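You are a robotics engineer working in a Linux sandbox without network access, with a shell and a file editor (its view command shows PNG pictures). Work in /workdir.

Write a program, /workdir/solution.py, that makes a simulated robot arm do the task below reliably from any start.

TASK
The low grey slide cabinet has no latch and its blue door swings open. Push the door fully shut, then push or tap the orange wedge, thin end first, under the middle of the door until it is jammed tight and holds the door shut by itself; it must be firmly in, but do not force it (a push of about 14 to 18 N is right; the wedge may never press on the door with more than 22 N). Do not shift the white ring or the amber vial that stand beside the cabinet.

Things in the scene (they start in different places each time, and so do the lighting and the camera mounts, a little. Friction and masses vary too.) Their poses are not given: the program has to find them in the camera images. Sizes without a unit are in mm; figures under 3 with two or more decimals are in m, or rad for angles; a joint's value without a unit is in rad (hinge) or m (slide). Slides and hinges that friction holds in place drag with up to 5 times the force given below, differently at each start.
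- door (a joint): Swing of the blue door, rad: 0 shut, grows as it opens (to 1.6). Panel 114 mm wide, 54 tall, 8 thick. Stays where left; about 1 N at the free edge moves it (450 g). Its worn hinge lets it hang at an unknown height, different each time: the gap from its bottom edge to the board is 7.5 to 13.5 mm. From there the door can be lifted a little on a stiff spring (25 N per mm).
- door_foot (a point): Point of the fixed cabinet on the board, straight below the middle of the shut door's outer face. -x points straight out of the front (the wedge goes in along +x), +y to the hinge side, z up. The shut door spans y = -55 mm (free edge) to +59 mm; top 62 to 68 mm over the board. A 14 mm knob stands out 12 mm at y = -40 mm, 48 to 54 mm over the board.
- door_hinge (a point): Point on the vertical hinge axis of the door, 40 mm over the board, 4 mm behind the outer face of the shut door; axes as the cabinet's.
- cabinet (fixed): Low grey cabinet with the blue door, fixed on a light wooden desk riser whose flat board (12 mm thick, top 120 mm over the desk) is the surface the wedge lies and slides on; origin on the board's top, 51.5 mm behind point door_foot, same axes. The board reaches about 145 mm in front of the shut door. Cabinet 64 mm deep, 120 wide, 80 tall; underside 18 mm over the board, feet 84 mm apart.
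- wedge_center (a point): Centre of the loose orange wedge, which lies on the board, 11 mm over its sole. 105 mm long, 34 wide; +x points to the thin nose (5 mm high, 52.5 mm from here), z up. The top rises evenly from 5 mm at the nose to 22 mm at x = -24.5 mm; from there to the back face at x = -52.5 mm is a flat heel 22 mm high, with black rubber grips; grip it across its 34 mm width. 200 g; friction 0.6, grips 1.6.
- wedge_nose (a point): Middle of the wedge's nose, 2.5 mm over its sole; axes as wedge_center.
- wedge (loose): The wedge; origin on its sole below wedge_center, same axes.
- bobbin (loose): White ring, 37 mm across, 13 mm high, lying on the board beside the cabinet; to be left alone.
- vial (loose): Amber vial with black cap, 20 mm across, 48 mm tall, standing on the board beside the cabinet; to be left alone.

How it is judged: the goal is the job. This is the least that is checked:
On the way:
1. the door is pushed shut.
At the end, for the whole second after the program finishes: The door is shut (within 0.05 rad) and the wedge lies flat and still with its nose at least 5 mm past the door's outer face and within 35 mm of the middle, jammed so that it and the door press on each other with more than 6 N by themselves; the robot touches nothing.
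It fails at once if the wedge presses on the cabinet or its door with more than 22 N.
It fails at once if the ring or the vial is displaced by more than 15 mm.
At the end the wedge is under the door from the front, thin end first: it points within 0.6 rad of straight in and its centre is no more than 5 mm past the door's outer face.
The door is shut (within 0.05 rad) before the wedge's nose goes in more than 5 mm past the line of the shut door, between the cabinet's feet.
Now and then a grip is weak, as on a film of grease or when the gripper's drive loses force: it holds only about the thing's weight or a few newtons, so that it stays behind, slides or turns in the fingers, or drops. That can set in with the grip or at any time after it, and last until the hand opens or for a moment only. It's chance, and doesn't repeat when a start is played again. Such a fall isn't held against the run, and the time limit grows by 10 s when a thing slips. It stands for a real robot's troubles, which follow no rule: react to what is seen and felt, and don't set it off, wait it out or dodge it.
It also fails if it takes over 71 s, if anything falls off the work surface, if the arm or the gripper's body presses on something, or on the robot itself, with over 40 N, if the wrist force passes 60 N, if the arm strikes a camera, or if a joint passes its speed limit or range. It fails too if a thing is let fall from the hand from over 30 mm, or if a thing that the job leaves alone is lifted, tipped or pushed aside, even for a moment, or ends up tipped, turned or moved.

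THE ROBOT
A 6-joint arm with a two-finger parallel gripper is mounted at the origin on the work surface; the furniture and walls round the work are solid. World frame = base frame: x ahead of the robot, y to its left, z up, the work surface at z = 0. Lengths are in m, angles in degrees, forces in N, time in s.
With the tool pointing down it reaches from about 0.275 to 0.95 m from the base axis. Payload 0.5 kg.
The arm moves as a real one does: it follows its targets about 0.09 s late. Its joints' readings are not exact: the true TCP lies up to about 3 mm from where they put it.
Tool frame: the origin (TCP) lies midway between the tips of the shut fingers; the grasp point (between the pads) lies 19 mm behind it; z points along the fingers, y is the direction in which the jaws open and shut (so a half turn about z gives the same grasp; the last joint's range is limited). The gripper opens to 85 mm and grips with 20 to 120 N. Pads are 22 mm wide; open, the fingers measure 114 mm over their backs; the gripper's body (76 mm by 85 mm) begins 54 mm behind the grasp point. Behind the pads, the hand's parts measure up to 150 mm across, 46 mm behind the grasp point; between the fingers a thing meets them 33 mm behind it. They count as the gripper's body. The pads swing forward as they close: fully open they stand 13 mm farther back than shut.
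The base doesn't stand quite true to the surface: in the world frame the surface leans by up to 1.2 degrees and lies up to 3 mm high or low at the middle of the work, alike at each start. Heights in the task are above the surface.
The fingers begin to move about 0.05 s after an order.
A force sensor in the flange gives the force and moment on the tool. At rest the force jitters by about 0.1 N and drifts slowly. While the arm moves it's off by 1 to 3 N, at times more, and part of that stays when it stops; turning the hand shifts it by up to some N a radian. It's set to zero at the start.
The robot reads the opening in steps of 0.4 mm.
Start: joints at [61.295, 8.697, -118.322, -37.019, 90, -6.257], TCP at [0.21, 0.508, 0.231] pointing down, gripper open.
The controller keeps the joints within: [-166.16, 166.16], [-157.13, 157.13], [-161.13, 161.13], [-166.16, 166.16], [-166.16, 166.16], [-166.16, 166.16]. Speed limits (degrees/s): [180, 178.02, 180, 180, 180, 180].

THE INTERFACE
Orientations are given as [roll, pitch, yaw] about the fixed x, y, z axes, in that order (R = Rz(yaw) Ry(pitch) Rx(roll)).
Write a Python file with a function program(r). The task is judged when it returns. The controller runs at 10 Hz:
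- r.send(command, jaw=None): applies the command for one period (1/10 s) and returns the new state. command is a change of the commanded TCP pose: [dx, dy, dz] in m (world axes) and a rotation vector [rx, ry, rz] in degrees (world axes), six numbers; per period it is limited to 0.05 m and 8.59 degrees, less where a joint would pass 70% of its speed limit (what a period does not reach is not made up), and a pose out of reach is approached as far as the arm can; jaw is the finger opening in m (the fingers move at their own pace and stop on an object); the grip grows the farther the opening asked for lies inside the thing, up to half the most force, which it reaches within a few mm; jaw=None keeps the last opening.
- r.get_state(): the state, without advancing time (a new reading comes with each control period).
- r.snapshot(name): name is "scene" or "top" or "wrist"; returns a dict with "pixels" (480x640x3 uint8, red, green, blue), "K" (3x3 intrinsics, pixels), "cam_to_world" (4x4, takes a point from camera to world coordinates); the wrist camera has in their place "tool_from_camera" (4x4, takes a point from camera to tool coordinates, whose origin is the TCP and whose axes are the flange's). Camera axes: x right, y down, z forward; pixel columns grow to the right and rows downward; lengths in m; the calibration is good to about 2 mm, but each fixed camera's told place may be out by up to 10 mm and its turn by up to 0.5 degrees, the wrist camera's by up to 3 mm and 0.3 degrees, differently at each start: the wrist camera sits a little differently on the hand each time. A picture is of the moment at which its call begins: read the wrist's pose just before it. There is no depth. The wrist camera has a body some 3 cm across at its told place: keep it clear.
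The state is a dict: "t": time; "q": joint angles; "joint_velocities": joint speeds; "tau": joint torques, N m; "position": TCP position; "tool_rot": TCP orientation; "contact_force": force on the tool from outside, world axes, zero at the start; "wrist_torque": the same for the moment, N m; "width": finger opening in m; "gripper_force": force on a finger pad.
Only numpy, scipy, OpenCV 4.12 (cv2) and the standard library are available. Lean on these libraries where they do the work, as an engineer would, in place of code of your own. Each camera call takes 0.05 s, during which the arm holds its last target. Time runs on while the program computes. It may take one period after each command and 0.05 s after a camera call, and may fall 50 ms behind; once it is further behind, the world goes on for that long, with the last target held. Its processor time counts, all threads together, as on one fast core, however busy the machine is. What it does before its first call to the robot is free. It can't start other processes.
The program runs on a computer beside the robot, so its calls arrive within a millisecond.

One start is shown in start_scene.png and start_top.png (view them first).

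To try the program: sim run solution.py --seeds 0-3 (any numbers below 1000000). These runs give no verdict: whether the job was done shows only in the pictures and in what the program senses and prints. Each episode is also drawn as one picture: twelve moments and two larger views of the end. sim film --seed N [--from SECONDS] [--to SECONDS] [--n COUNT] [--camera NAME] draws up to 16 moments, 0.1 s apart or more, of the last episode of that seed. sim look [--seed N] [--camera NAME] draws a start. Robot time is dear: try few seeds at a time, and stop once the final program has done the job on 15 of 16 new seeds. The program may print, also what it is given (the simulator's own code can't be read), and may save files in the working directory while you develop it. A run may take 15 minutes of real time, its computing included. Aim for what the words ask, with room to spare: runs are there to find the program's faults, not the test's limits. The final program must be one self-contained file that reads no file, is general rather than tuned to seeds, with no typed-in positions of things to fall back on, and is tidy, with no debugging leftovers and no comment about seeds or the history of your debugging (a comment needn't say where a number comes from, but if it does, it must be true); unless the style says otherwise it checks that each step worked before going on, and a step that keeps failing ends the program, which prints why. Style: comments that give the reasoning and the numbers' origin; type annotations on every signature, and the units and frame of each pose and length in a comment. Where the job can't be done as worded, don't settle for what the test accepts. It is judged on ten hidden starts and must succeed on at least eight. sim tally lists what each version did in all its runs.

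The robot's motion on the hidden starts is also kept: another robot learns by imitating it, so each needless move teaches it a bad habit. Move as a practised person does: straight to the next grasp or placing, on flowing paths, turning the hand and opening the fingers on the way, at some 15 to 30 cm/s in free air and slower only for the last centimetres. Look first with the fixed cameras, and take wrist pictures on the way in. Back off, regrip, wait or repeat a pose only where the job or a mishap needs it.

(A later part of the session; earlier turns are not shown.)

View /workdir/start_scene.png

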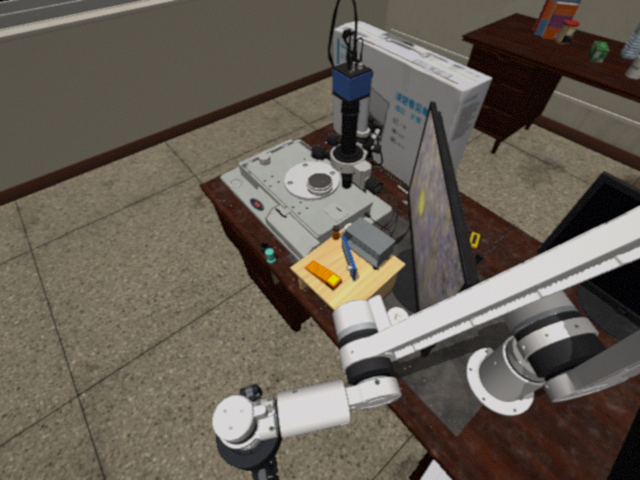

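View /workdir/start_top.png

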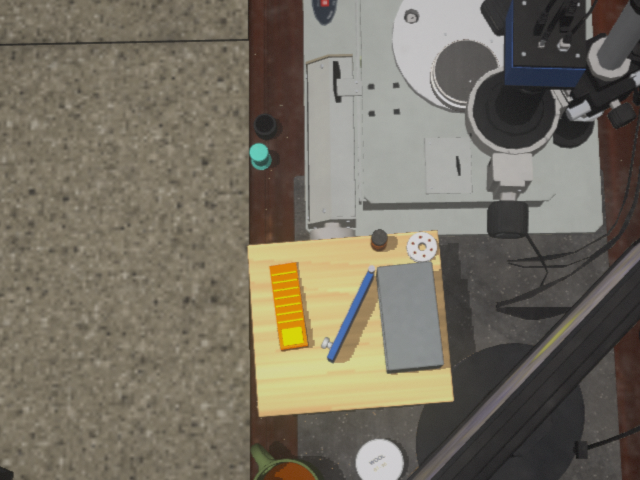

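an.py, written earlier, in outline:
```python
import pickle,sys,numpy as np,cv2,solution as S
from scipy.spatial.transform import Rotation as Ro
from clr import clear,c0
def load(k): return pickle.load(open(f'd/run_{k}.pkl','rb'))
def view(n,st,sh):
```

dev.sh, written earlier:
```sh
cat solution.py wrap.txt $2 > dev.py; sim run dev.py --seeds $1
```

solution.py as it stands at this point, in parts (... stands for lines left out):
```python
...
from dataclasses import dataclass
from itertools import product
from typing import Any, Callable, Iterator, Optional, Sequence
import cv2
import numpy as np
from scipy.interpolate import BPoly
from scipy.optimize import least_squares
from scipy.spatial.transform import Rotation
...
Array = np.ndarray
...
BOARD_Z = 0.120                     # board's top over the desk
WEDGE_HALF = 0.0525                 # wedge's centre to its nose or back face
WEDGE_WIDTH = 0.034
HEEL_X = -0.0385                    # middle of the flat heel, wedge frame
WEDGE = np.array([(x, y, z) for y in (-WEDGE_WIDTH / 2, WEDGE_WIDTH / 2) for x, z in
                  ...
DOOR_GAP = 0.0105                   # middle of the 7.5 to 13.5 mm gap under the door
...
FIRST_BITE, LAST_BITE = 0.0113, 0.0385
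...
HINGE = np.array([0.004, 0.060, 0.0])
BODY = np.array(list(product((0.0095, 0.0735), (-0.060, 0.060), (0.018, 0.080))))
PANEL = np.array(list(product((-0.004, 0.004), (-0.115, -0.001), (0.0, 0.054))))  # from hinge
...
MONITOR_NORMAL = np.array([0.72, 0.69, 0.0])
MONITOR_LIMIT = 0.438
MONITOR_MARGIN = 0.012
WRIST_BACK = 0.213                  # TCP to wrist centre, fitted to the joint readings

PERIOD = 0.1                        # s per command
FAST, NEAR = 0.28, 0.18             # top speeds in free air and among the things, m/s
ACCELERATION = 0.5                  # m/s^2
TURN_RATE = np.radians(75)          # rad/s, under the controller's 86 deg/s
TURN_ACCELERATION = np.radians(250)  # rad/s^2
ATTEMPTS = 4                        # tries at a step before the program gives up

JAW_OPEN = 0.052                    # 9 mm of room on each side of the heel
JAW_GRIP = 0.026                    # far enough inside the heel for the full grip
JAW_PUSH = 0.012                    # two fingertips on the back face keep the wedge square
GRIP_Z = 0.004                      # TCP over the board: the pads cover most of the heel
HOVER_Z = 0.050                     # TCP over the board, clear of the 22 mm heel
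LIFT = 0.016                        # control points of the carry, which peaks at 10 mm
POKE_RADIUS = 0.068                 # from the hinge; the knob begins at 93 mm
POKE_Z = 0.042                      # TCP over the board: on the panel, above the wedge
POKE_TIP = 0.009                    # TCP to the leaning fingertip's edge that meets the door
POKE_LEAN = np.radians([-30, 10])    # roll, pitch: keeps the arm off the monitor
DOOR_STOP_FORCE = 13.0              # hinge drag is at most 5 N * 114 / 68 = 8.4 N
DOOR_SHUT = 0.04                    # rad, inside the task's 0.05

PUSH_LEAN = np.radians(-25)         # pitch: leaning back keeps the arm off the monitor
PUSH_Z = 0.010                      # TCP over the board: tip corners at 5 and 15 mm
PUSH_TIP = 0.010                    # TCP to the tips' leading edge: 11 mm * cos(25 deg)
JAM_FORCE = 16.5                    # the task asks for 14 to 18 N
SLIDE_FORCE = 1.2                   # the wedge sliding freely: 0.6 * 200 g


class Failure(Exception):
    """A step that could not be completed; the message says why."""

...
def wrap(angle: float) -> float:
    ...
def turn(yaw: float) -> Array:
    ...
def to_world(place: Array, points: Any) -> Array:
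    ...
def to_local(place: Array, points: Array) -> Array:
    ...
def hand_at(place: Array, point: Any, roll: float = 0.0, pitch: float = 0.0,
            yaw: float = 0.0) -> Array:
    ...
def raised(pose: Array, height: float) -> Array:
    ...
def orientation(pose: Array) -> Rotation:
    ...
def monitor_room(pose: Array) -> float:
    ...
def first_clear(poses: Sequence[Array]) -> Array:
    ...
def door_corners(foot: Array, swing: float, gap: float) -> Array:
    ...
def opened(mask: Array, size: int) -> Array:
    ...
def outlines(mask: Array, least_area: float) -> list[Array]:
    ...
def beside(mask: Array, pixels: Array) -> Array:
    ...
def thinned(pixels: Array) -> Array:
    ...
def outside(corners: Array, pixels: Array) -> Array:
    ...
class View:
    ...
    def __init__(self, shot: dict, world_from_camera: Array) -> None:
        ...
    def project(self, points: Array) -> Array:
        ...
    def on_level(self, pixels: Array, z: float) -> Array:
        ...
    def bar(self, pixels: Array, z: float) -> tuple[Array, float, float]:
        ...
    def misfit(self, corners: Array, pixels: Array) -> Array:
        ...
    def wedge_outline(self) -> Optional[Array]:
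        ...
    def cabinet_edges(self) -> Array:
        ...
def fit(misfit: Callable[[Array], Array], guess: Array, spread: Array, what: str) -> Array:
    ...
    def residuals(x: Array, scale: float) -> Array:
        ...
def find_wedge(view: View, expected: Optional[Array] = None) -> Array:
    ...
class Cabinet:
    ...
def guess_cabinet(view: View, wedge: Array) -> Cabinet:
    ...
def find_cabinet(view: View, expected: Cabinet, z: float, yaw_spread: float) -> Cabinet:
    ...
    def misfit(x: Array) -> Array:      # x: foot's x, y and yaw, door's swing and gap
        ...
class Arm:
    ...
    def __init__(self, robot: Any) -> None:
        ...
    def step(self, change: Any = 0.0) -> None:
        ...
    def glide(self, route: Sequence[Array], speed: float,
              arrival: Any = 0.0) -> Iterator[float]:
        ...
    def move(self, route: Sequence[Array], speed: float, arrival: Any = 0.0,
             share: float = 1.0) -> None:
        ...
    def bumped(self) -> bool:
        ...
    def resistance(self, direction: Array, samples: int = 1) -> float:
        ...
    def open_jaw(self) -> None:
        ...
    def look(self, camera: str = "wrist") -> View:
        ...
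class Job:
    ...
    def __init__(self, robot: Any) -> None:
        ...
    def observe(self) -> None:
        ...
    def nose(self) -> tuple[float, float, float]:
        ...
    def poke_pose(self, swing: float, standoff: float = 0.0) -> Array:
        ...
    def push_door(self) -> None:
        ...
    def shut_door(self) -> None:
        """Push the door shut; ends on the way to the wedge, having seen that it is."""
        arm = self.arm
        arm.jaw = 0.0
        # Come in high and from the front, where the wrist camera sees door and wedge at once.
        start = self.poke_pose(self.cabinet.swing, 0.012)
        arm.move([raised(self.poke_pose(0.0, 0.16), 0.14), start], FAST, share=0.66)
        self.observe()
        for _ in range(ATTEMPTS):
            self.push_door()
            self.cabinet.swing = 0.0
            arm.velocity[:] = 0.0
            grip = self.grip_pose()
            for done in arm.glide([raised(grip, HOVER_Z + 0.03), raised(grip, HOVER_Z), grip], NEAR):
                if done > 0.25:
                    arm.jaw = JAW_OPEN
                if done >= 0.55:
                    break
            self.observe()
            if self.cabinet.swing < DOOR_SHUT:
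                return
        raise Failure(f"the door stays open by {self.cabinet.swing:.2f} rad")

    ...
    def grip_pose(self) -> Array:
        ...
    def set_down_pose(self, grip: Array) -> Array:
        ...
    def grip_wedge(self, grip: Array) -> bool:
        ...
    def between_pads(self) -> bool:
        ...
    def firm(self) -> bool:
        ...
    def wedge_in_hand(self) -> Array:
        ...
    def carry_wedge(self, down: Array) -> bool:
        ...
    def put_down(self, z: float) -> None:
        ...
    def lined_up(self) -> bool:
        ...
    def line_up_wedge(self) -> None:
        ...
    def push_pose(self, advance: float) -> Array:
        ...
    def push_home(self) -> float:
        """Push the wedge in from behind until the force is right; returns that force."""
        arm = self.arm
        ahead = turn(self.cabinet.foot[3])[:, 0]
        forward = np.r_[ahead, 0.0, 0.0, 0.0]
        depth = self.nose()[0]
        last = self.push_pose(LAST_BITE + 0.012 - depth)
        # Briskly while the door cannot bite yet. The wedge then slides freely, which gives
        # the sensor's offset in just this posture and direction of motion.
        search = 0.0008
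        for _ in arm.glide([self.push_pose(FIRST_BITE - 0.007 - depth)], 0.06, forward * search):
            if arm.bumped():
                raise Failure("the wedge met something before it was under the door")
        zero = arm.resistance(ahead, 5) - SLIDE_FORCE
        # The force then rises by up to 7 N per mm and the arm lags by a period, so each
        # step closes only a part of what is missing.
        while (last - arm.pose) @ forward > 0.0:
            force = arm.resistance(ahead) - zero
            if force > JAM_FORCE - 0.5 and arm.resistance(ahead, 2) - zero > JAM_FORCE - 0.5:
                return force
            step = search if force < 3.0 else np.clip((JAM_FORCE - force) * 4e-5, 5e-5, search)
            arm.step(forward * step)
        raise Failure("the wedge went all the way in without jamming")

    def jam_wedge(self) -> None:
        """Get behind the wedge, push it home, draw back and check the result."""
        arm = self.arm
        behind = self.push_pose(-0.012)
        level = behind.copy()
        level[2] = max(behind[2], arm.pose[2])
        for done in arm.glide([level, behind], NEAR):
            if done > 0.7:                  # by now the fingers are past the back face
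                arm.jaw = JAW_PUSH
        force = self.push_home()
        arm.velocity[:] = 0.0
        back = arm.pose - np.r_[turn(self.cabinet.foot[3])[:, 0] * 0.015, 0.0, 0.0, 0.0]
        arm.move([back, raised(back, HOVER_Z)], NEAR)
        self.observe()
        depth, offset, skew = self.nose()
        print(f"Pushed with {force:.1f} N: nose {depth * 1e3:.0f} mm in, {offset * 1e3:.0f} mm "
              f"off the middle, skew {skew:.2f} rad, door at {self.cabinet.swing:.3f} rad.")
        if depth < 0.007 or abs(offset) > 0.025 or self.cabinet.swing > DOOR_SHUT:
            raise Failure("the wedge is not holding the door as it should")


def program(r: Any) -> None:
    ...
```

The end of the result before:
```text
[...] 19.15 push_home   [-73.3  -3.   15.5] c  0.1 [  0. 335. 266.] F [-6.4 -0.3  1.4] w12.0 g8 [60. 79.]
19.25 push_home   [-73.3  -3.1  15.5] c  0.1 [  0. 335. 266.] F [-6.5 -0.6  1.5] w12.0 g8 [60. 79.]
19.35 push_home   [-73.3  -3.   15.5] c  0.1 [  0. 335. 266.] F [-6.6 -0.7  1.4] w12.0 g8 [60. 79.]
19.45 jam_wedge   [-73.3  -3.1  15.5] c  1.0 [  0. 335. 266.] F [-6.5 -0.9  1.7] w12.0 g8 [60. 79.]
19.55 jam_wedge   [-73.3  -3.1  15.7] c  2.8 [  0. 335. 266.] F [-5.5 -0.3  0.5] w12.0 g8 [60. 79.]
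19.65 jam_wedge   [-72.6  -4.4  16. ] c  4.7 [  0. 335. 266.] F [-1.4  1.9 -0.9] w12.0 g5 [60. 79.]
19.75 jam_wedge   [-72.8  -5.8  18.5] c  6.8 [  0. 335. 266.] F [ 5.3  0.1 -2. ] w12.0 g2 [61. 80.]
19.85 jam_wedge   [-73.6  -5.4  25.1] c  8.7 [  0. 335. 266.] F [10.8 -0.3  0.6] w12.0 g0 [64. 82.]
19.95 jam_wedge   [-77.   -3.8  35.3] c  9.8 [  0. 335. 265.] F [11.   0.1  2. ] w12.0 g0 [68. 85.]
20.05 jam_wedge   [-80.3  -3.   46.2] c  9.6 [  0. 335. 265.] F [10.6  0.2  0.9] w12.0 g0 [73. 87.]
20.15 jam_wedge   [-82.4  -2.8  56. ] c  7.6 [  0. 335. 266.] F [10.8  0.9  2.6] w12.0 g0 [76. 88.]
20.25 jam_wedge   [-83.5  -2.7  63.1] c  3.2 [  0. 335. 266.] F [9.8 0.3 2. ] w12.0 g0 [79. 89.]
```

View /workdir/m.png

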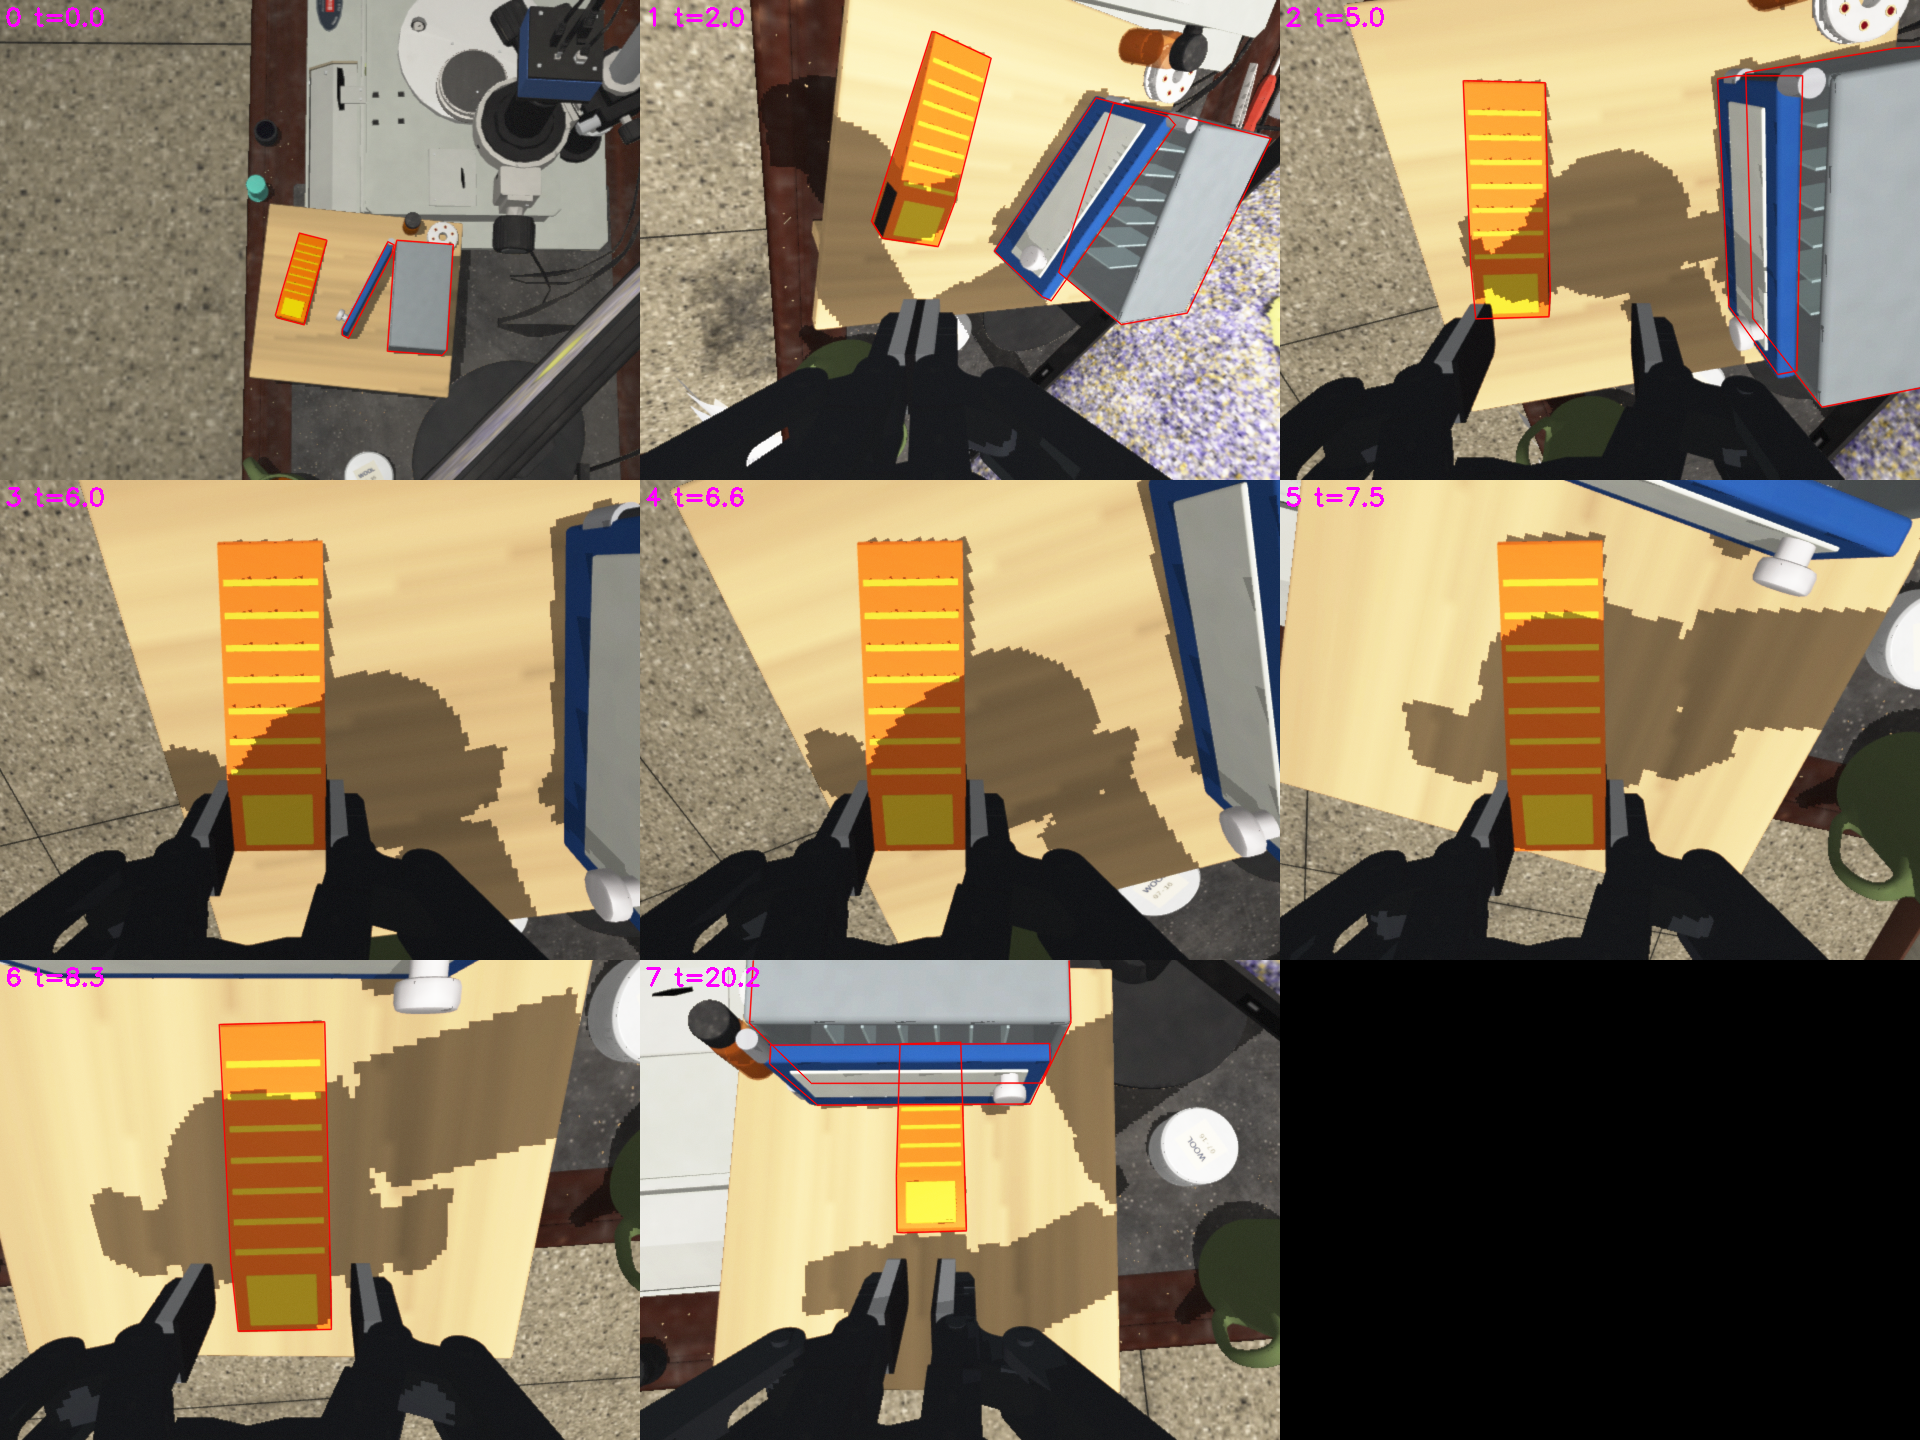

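```bash
cd /workdir; cat > ed.py <<'E'
s=open('solution.py').read()
def rep(a,b):
    global s
    assert s.count(a)>=1,a
    s=s.replace(a,b)
def between(a,b,new):
    global s
    i=s.index(a);j=s.index(b,i);s=s[:i]+new+s[j:]
def save(): open('solution.py','w').write(s)
E
python3 - <<'E'
from ed import *
between("        search = 0.0008","    def jam_wedge",'''        search = 0.0016
        for _ in arm.glide([self.push_pose(FIRST_BITE - 0.007 - depth)], 0.06, forward * search):
            if arm.bumped():
                raise Failure("the wedge met something before it was under the door")
        zero = arm.resistance(ahead, 5) - SLIDE_FORCE
        # Once it bites, the force rises by 1 to 2 N per mm commanded (measured). The arm lags
        # by a period, so each step makes up only about a third of what is missing.
        while (last - arm.pose) @ forward > 0.0:
            force = arm.resistance(ahead, 2) - zero
            if force > JAM_FORCE:
                return force
            missing = JAM_FORCE - (arm.resistance(ahead) - zero)
            arm.step(forward * np.clip(missing * 0.0002, 0.0003, search))
        raise Failure("the wedge went all the way in without jamming")

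''')
rep("LAST_BITE + 0.012 - depth","LAST_BITE + 0.022 - depth")
rep("JAM_FORCE = 16.5 ","JAM_FORCE = 16.3 ")
between("        back = arm.pose - np.r_","        self.observe()\n        depth",'''        # Straight back first: rising with the load still on would lever the heel up.
        back = arm.pose - np.r_[turn(self.cabinet.foot[3])[:, 0] * 0.025, 0.0, 0.0, 0.0]
        arm.move([back, back, raised(back, HOVER_Z)], NEAR)
''')
rep("TURN_RATE = np.radians(75) ","TURN_RATE = np.radians(82) ")
save()
E
cat > repush.txt <<'E'
def extra(R):
    a=Arm(R);L=[s for s in R.log if s['who']=='push_home'];d=L[-1]['cmd'][:3]/np.linalg.norm(L[-1]['cmd'][:3]);p=L[-1]['position']
    for i in range(15): a.step()
    g=a.pose.copy();g[:3]=p-d*.022;f=np.r_[d,0,0,0]
    a.move([g],.1,f*.0005)
    F=[]
    for i in range(70):
        a.step(f*.0005);F.append(a.resistance(d))
        if i>=10:
            z=np.median(F[3:11])
            if F[-1]-z>19:break
    print('first ',[(round(float((s['position']-p)@d*1e3),1),round(float(-s['contact_force']@d-z),1)) for s in L[-16:]])
    print('second',[(round(float((s['position']-p)@d*1e3),1),round(float(-s['contact_force']@d-z),1)) for s in R.log[-38:]])
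E
sh dev.sh 1-3 repush.txt; for k in 3 4 5; do python3 an.py $k; cp m.png m$k.png; done
```

```text
seed 1: stopped at 1.90 s: the program stopped with an error, or used up its computing time (1.9 s)
  peaks (forces smoothed over 0.04 s; joint_speed as a share of its limit): {'wrist_N': 0.81, 'joint_speed': 0.13}
  printed:
    Traceback (most recent call last):
      File "/workdir/dev.py", line 643, in program
        if 'extra' in globals(): extra(R)
                                 ~~~~~^^^
      File "/workdir/dev.py", line 648, in extra
        a=Arm(R);L=[s for s in R.log if s['who']=='push_home'];d=L[-1]['cmd'][:3]/np.linalg.norm(L[-1]['cmd'][:3]);p=L[-1]['position']
                                                                 ~^^^^
    IndexError: list index out of range
    Stopped: the picture does not match the shape of the cabinet.
    log 3
seed 2: ran (26.0 s)
  peaks (forces smoothed over 0.04 s; joint_speed as a share of its limit): {'wrist_N': 19.81, 'joint_speed': 0.44}
  printed:
    The wedge is slipping; setting it down to look again.
    Pushed with 16.5 N: nose 42 mm in, -2 mm off the middle, skew 0.01 rad, door at 0.011 rad.
    first  [(-12.2, 0.9), (-10.7, 0.5), (-9.3, 2.6), (-8.0, 3.8), (-6.8, 5.7), (-5.6, 7.7), (-4.5, 9.0), (-3.4, 10.5), (-2.4, 12.7), (-1.7, 12.5), (-1.3, 14.2), (-0.9, 13.4), (-0.7, 15.4), (-0.4, 13.7), (-0.1, 16.0), (0.0, 16.1)]
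    second [(-10.2, 0.4), (-9.7, 0.9), (-9.2, 0.2), (-8.7, 0.8), (-8.2, 0.2), (-7.7, 0.5), (-7.2, 0.1), (-6.7, 0.0), (-6.2, -0.0), (-5.7, -0.3), (-5.2, -0.2), (-4.7, -0.1), (-4.2, 0.3), (-3.7, 0.5), (-3.2, -0.2), (-2.7, -0.3), (-2.2, -0.5), (-1.7, -0.0), (-1.2, -0.3), (-0.7, 0.1), (-0.3, 1.4), (-0.2, 4.0), (-0.1, 6.3), (-0.0, 7.5), (0.0, 9.2), (0.1, 9.9), (0.1, 11.3), (0.2, 12.4), (0.3, 13.3), (0.5, 14.4), (0.6, 15.5), (0.8, 16.4), (1.1, 15.1), (1.5, 17.7), (1.7, 18.0), (2.3, 16.7), (2.5, 18.7), (2.7, 19.7)]
    log 5
seed 3: ran (23.8 s)
  peaks (forces smoothed over 0.04 s; joint_speed as a share of its limit): {'wrist_N': 20.51, 'joint_speed': 0.46}
  printed:
    Pushed with 16.6 N: nose 22 mm in, 0 mm off the middle, skew 0.01 rad, door at 0.008 rad.
    first  [(-13.2, 0.5), (-11.6, 0.7), (-10.0, 1.0), (-8.4, 0.3), (-7.0, 3.8), (-5.8, 3.1), (-4.7, 7.6), (-3.7, 8.6), (-2.7, 10.7), (-1.9, 12.4), (-1.3, 12.6), (-0.9, 14.5), (-0.5, 15.9), (-0.4, 15.2), (-0.1, 16.2), (0.0, 16.7)]
    second [(-11.3, 0.3), (-10.8, 0.0), (-10.3, 0.1), (-9.8, 0.0), (-9.3, -0.1), (-8.8, 0.2), (-8.3, -0.5), (-7.8, -0.5), (-7.3, -0.2), (-6.8, 0.2), (-6.3, -0.1), (-5.8, 0.3), (-5.3, 0.8), (-4.8, -0.0), (-4.3, 0.2), (-3.8, 0.4), (-3.3, 0.3), (-2.8, 0.3), (-2.3, -0.0), (-1.8, -0.1), (-1.3, 0.2), (-0.8, -0.1), (-0.5, 1.9), (-0.4, 3.7), (-0.2, 6.2), (-0.2, 7.1), (-0.1, 8.1), (-0.1, 9.8), (-0.0, 11.3), (0.1, 12.5), (0.1, 13.5), (0.2, 15.0), (0.3, 16.2), (0.5, 17.3), (0.7, 18.3), (1.0, 18.7), (1.3, 17.3), (1.6, 20.1)]
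    log 4
seed 1 drawn, picture: /workdir/pics/film_34_1.png
seed 2 drawn, picture: /workdir/pics/film_34_2.png
seed 3 drawn, picture: /workdir/pics/film_34_3.png
3 run
0 0.0 wedge [ 0.4619  0.2104  0.12   -0.0025] 0.46 0.017
0 0.0 cabinet [ 0.4496  0.1086  0.12   -1.4968  0.3532  0.0103] 0.97 0.024
1 1.85 wedge [ 0.4649  0.1952  0.1213 -0.0084] 0.27 0.008
0 0.0 wedge [0.4792 0.1621 0.12   0.2059] 0.25 0.016
0 0.0 cabinet [ 0.4365  0.0602  0.12   -1.5942  0.4301  0.0102] 0.62 0.044
1 1.95 wedge [0.4751 0.1653 0.1201 0.1954] 0.24 0.016
1 1.95 cabinet [ 0.431   0.0618  0.1201 -1.5942  0.4596  0.0106] 1.27 0.052
2 5.0 wedge [0.476  0.1676 0.1227 0.1999] 0.46 0.016
2 5.0 cabinet [ 0.4318  0.0636  0.1227 -1.5942  0.0117  0.0076] 0.45 0.044
6 8.6 wedge [ 0.4352  0.1717  0.1209 -1.5849] 0.28 0.016
7 14.25 wedge [ 0.4333  0.0966  0.1195 -1.5846] 0.2 0.016
7 14.25 cabinet [ 0.4327  0.0665  0.1195 -1.5942  0.0085  0.0107] 0.5 0.056
0 0.0 wedge [ 0.4988  0.1697  0.12   -0.0811] 0.23 0.016
0 0.0 cabinet [ 0.469   0.0766  0.12   -1.7025  0.4426  0.0104] 0.69 0.04
1 2.05 wedge [ 0.4847  0.161   0.1211 -0.0893] 0.38 0.012
1 2.05 cabinet [ 0.4512  0.0647  0.1211 -1.7025  0.48    0.0123] 0.71 0.056
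2 4.9 wedge [ 0.4841  0.1646  0.1208 -0.084 ] 0.43 0.02
2 4.9 cabinet [ 0.4533  0.0679  0.1208 -1.7025  0.0159  0.0095] 0.66 0.04
4 6.8 wedge [ 0.4838  0.1641  0.1217 -0.1021] 0.27 0.02
8 9.9 wedge [ 0.464   0.1516  0.121  -1.7007] 0.2 0.024
9 16.25 wedge [ 0.4549  0.0842  0.1193 -1.6939] 0.22 0.02
9 16.25 cabinet [ 0.4562  0.0739  0.1193 -1.7025  0.0114  0.0121] 0.55 0.051
```

```bash
cd /workdir; cat > t4.py <<'E'
from an import *
import time
out=[]
ks=[int(a) for a in sys.argv[1:]]
of=S.fit
for k in ks:
    log,shots,fits=load(k)
    v=view(*shots[0]);w=S.find_wedge(v);c=S.find_cabinet(v,S.guess_cabinet(v,w),.12,.1)
    v=view(*shots[1]);w2=S.find_wedge(v,w);im=shots[1][2]['pixels'][:,:,::-1].copy()
    P=[];ot=S.thinned
    S.thinned=lambda p:(P.append(ot(p)),P[-1])[1]
    def draw(c,col):
        for Q in (S.door_corners(c.foot,c.swing,.0105),S.to_world(c.foot,S.BODY)): cv2.polylines(im,[cv2.convexHull((v.project(Q)*8).astype(np.int32))],True,col,1,cv2.LINE_AA,3)
    draw(c,(255,0,255))
    try: c2=S.find_cabinet(v,c,w2[2],.0002);draw(c2,(0,0,255));print(c,c2)
    except S.Failure as e: print(e)
    S.thinned=ot
    for p in np.vstack(P): cv2.circle(im,tuple(p.tolist()),1,(0,255,0),-1)
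    out.append(im)
cv2.imwrite('m.png',np.hstack(out))
E
python3 t4.py 3 4 5
```

View /workdir/m.png

View /workdir/m4.png

```text
the picture does not match the shape of the cabinet
Cabinet(foot=array([ 0.43649654,  0.06021993,  0.12      , -1.59416812]), swing=np.float64(0.43010297176491646)) Cabinet(foot=array([ 0.43095845,  0.06176395,  0.12005776, -1.59415926]), swing=np.float64(0.45955082634245287))
Cabinet(foot=array([ 0.46896395,  0.07661324,  0.12      , -1.70249133]), swing=np.float64(0.4426200769428438)) Cabinet(foot=array([ 0.45121518,  0.06473864,  0.12113693, -1.70249978]), swing=np.float64(0.47996414706105484))
```

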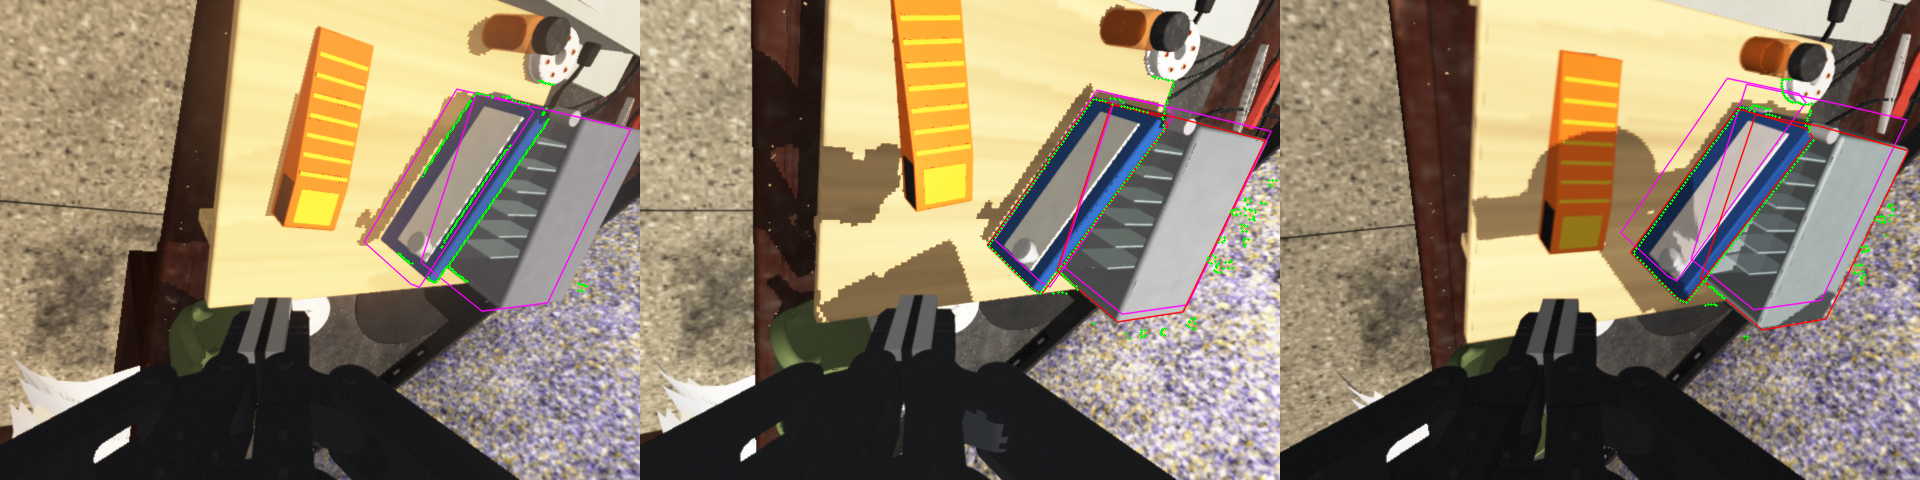

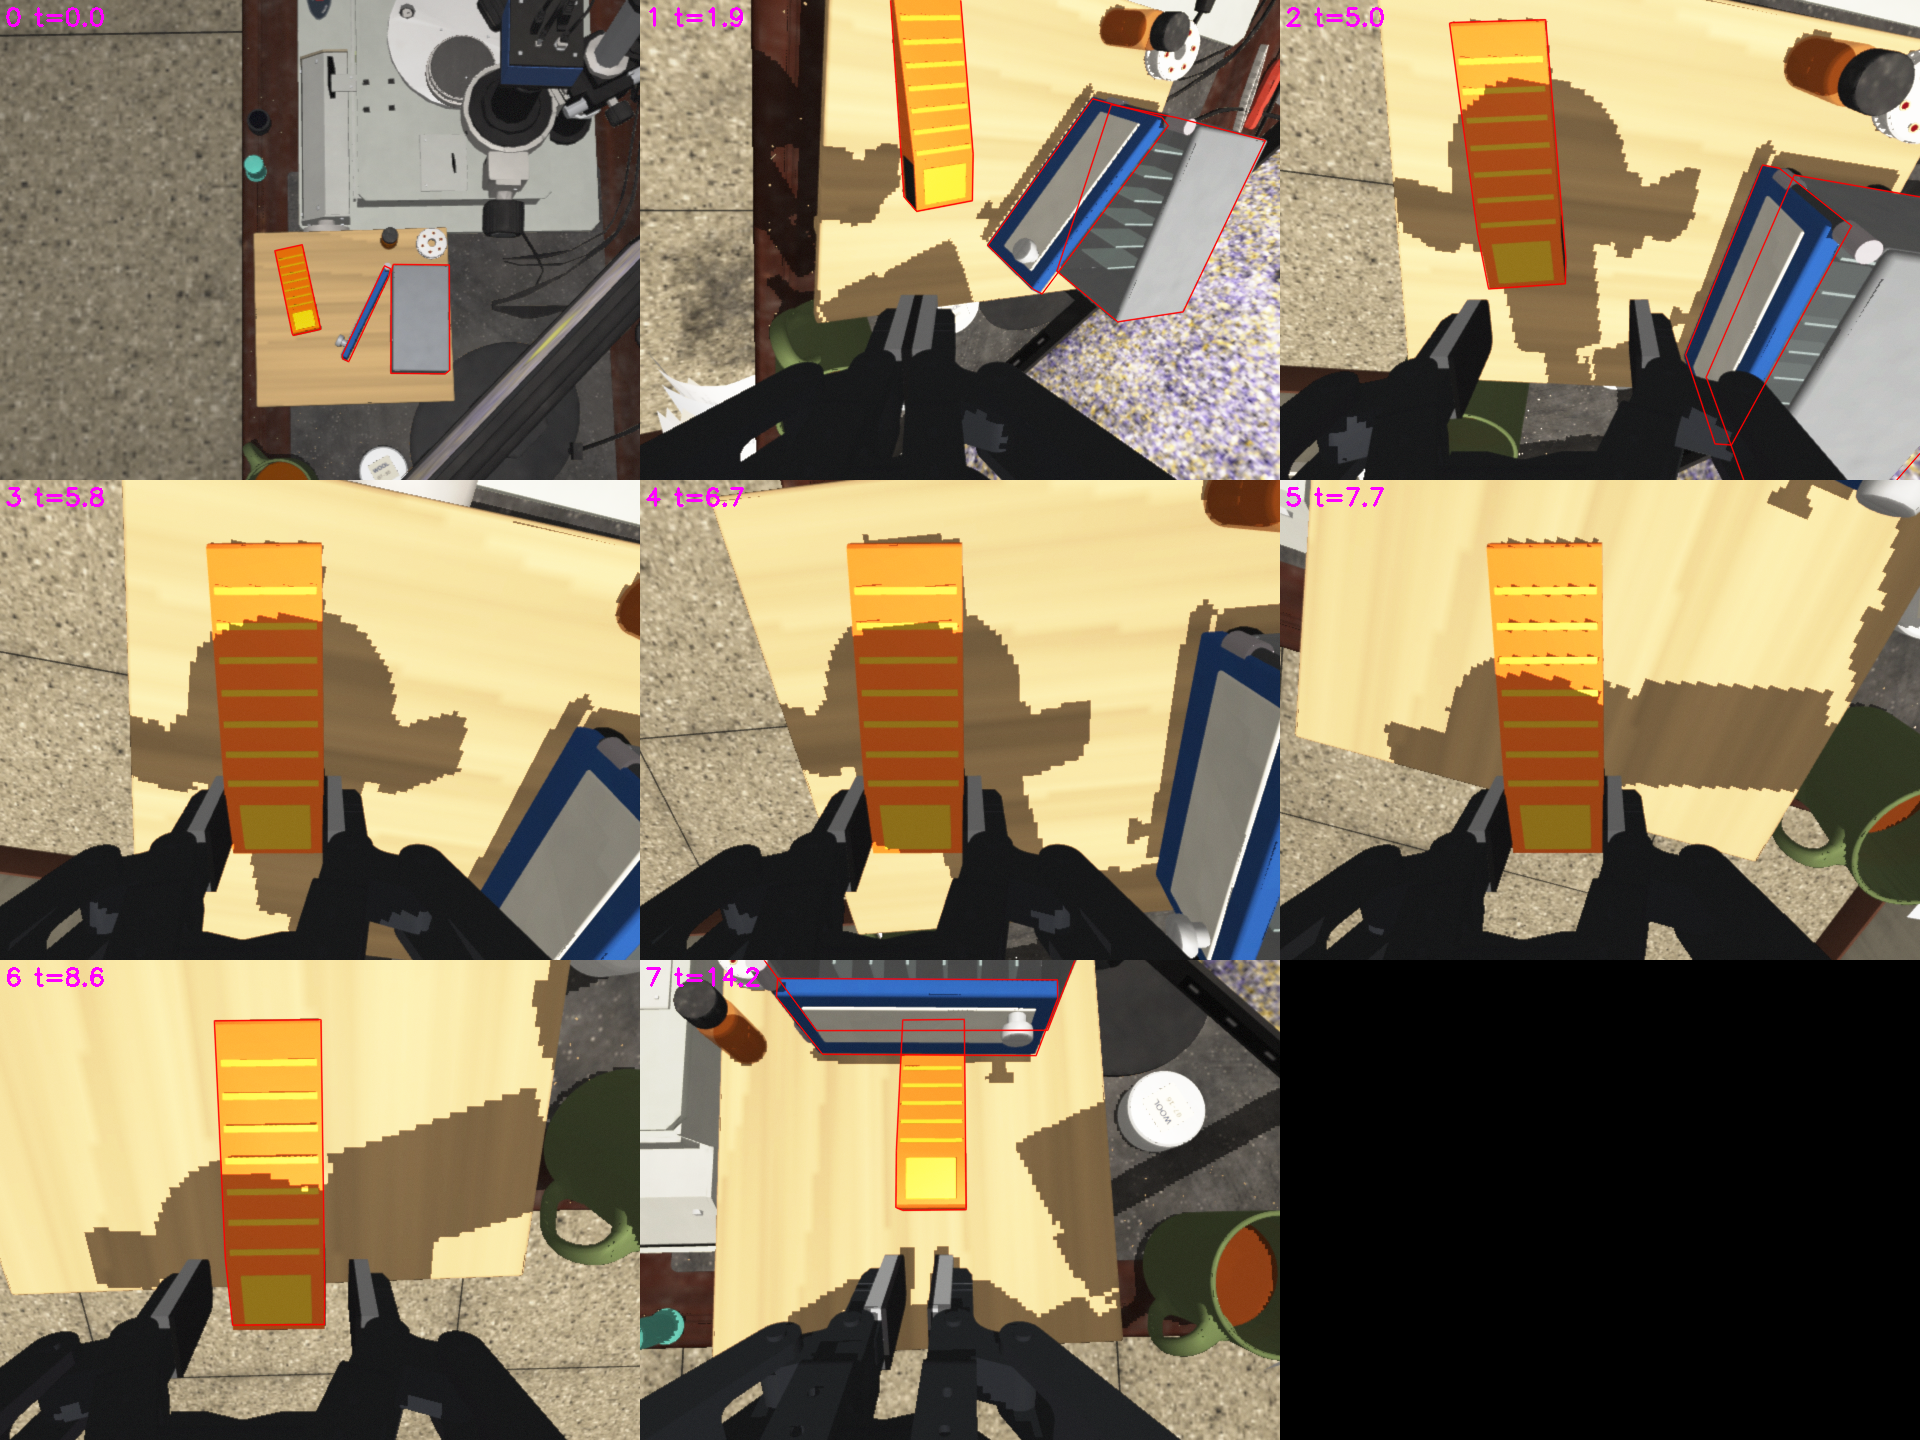

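```bash
cd /workdir; cat > t5.py <<'E'
from an import *
log,shots,fits=load(3);p=shots[1][2]['pixels'];h=cv2.cvtColor(p,cv2.COLOR_RGB2HSV)
for n,(u,v) in dict(doorface=(420,185),doorface2=(490,105),doortop=(500,180),label=(460,180),cabtop=(570,200),cabin=(490,270),wedge=(340,70),wside=(300,150),yel=(315,208),board=(400,60),bsh=(380,215),floor=(80,100),vial=(500,35),finger=(240,340)).items(): print(n,h[v,u],p[v,u])
out=[]
for k in (2,3,4,5):
    p=load(k)[1][1][2]['pixels'];h=cv2.cvtColor(p,cv2.COLOR_RGB2HSV);f=p.astype(float)
    b=(f[...,2]-(f[...,0]+f[...,1])/2)/(f[...,2]+20)
    out.append(np.vstack([cv2.applyColorMap(h[...,1],cv2.COLORMAP_TURBO),cv2.applyColorMap(np.clip(b*400,0,255).astype(np.uint8),cv2.COLORMAP_TURBO)]))
cv2.imwrite('m.png',cv2.resize(np.hstack(out),None,fx=.75,fy=.75))
E
python3 t5.py
cat > fly.txt <<'E'
def _prog(R):
    j=Job(R);a=j.arm;a.jaw=0.
    a.move([raised(j.poke_pose(0.0, 0.16), 0.14), j.poke_pose(j.cabinet.swing,.012)], FAST, share=0.66);a.look()
E
sh dev.sh 4-17 fly.txt | grep -c log;  python3 -c "
from an import *
ims=[cv2.resize(load(k)[1][1][2]['pixels'][:360,140:,::-1],None,fx=.76,fy=.76) for k in list(range(6,20))+[3]]
cv2.imwrite('m2.png',np.vstack([np.hstack(ims[i:i+5]) for i in (0,5,10)]))"
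```

View /workdir/m.png

View /workdir/m2.png

```text
doorface [134  42  91] [83 76 91]
doorface2 [141  39  92] [88 78 92]
doortop [108 157 182] [ 70 114 182]
label [ 18  41 168] [168 157 141]
cabtop [173   6 160] [160 156 157]
cabin [150   3  75] [75 74 75]
wedge [ 16 198 254] [254 165  57]
wside [ 11 210 219] [219 105  39]
yel [ 29 183 255] [255 247  72]
board [ 25  80 254] [254 241 174]
bsh [ 17 130 176] [176 136  86]
floor [ 18  82 156] [156 136 106]
vial [ 11 175 128] [128  73  40]
finger [170  20  39] [39 36 37]
14
```

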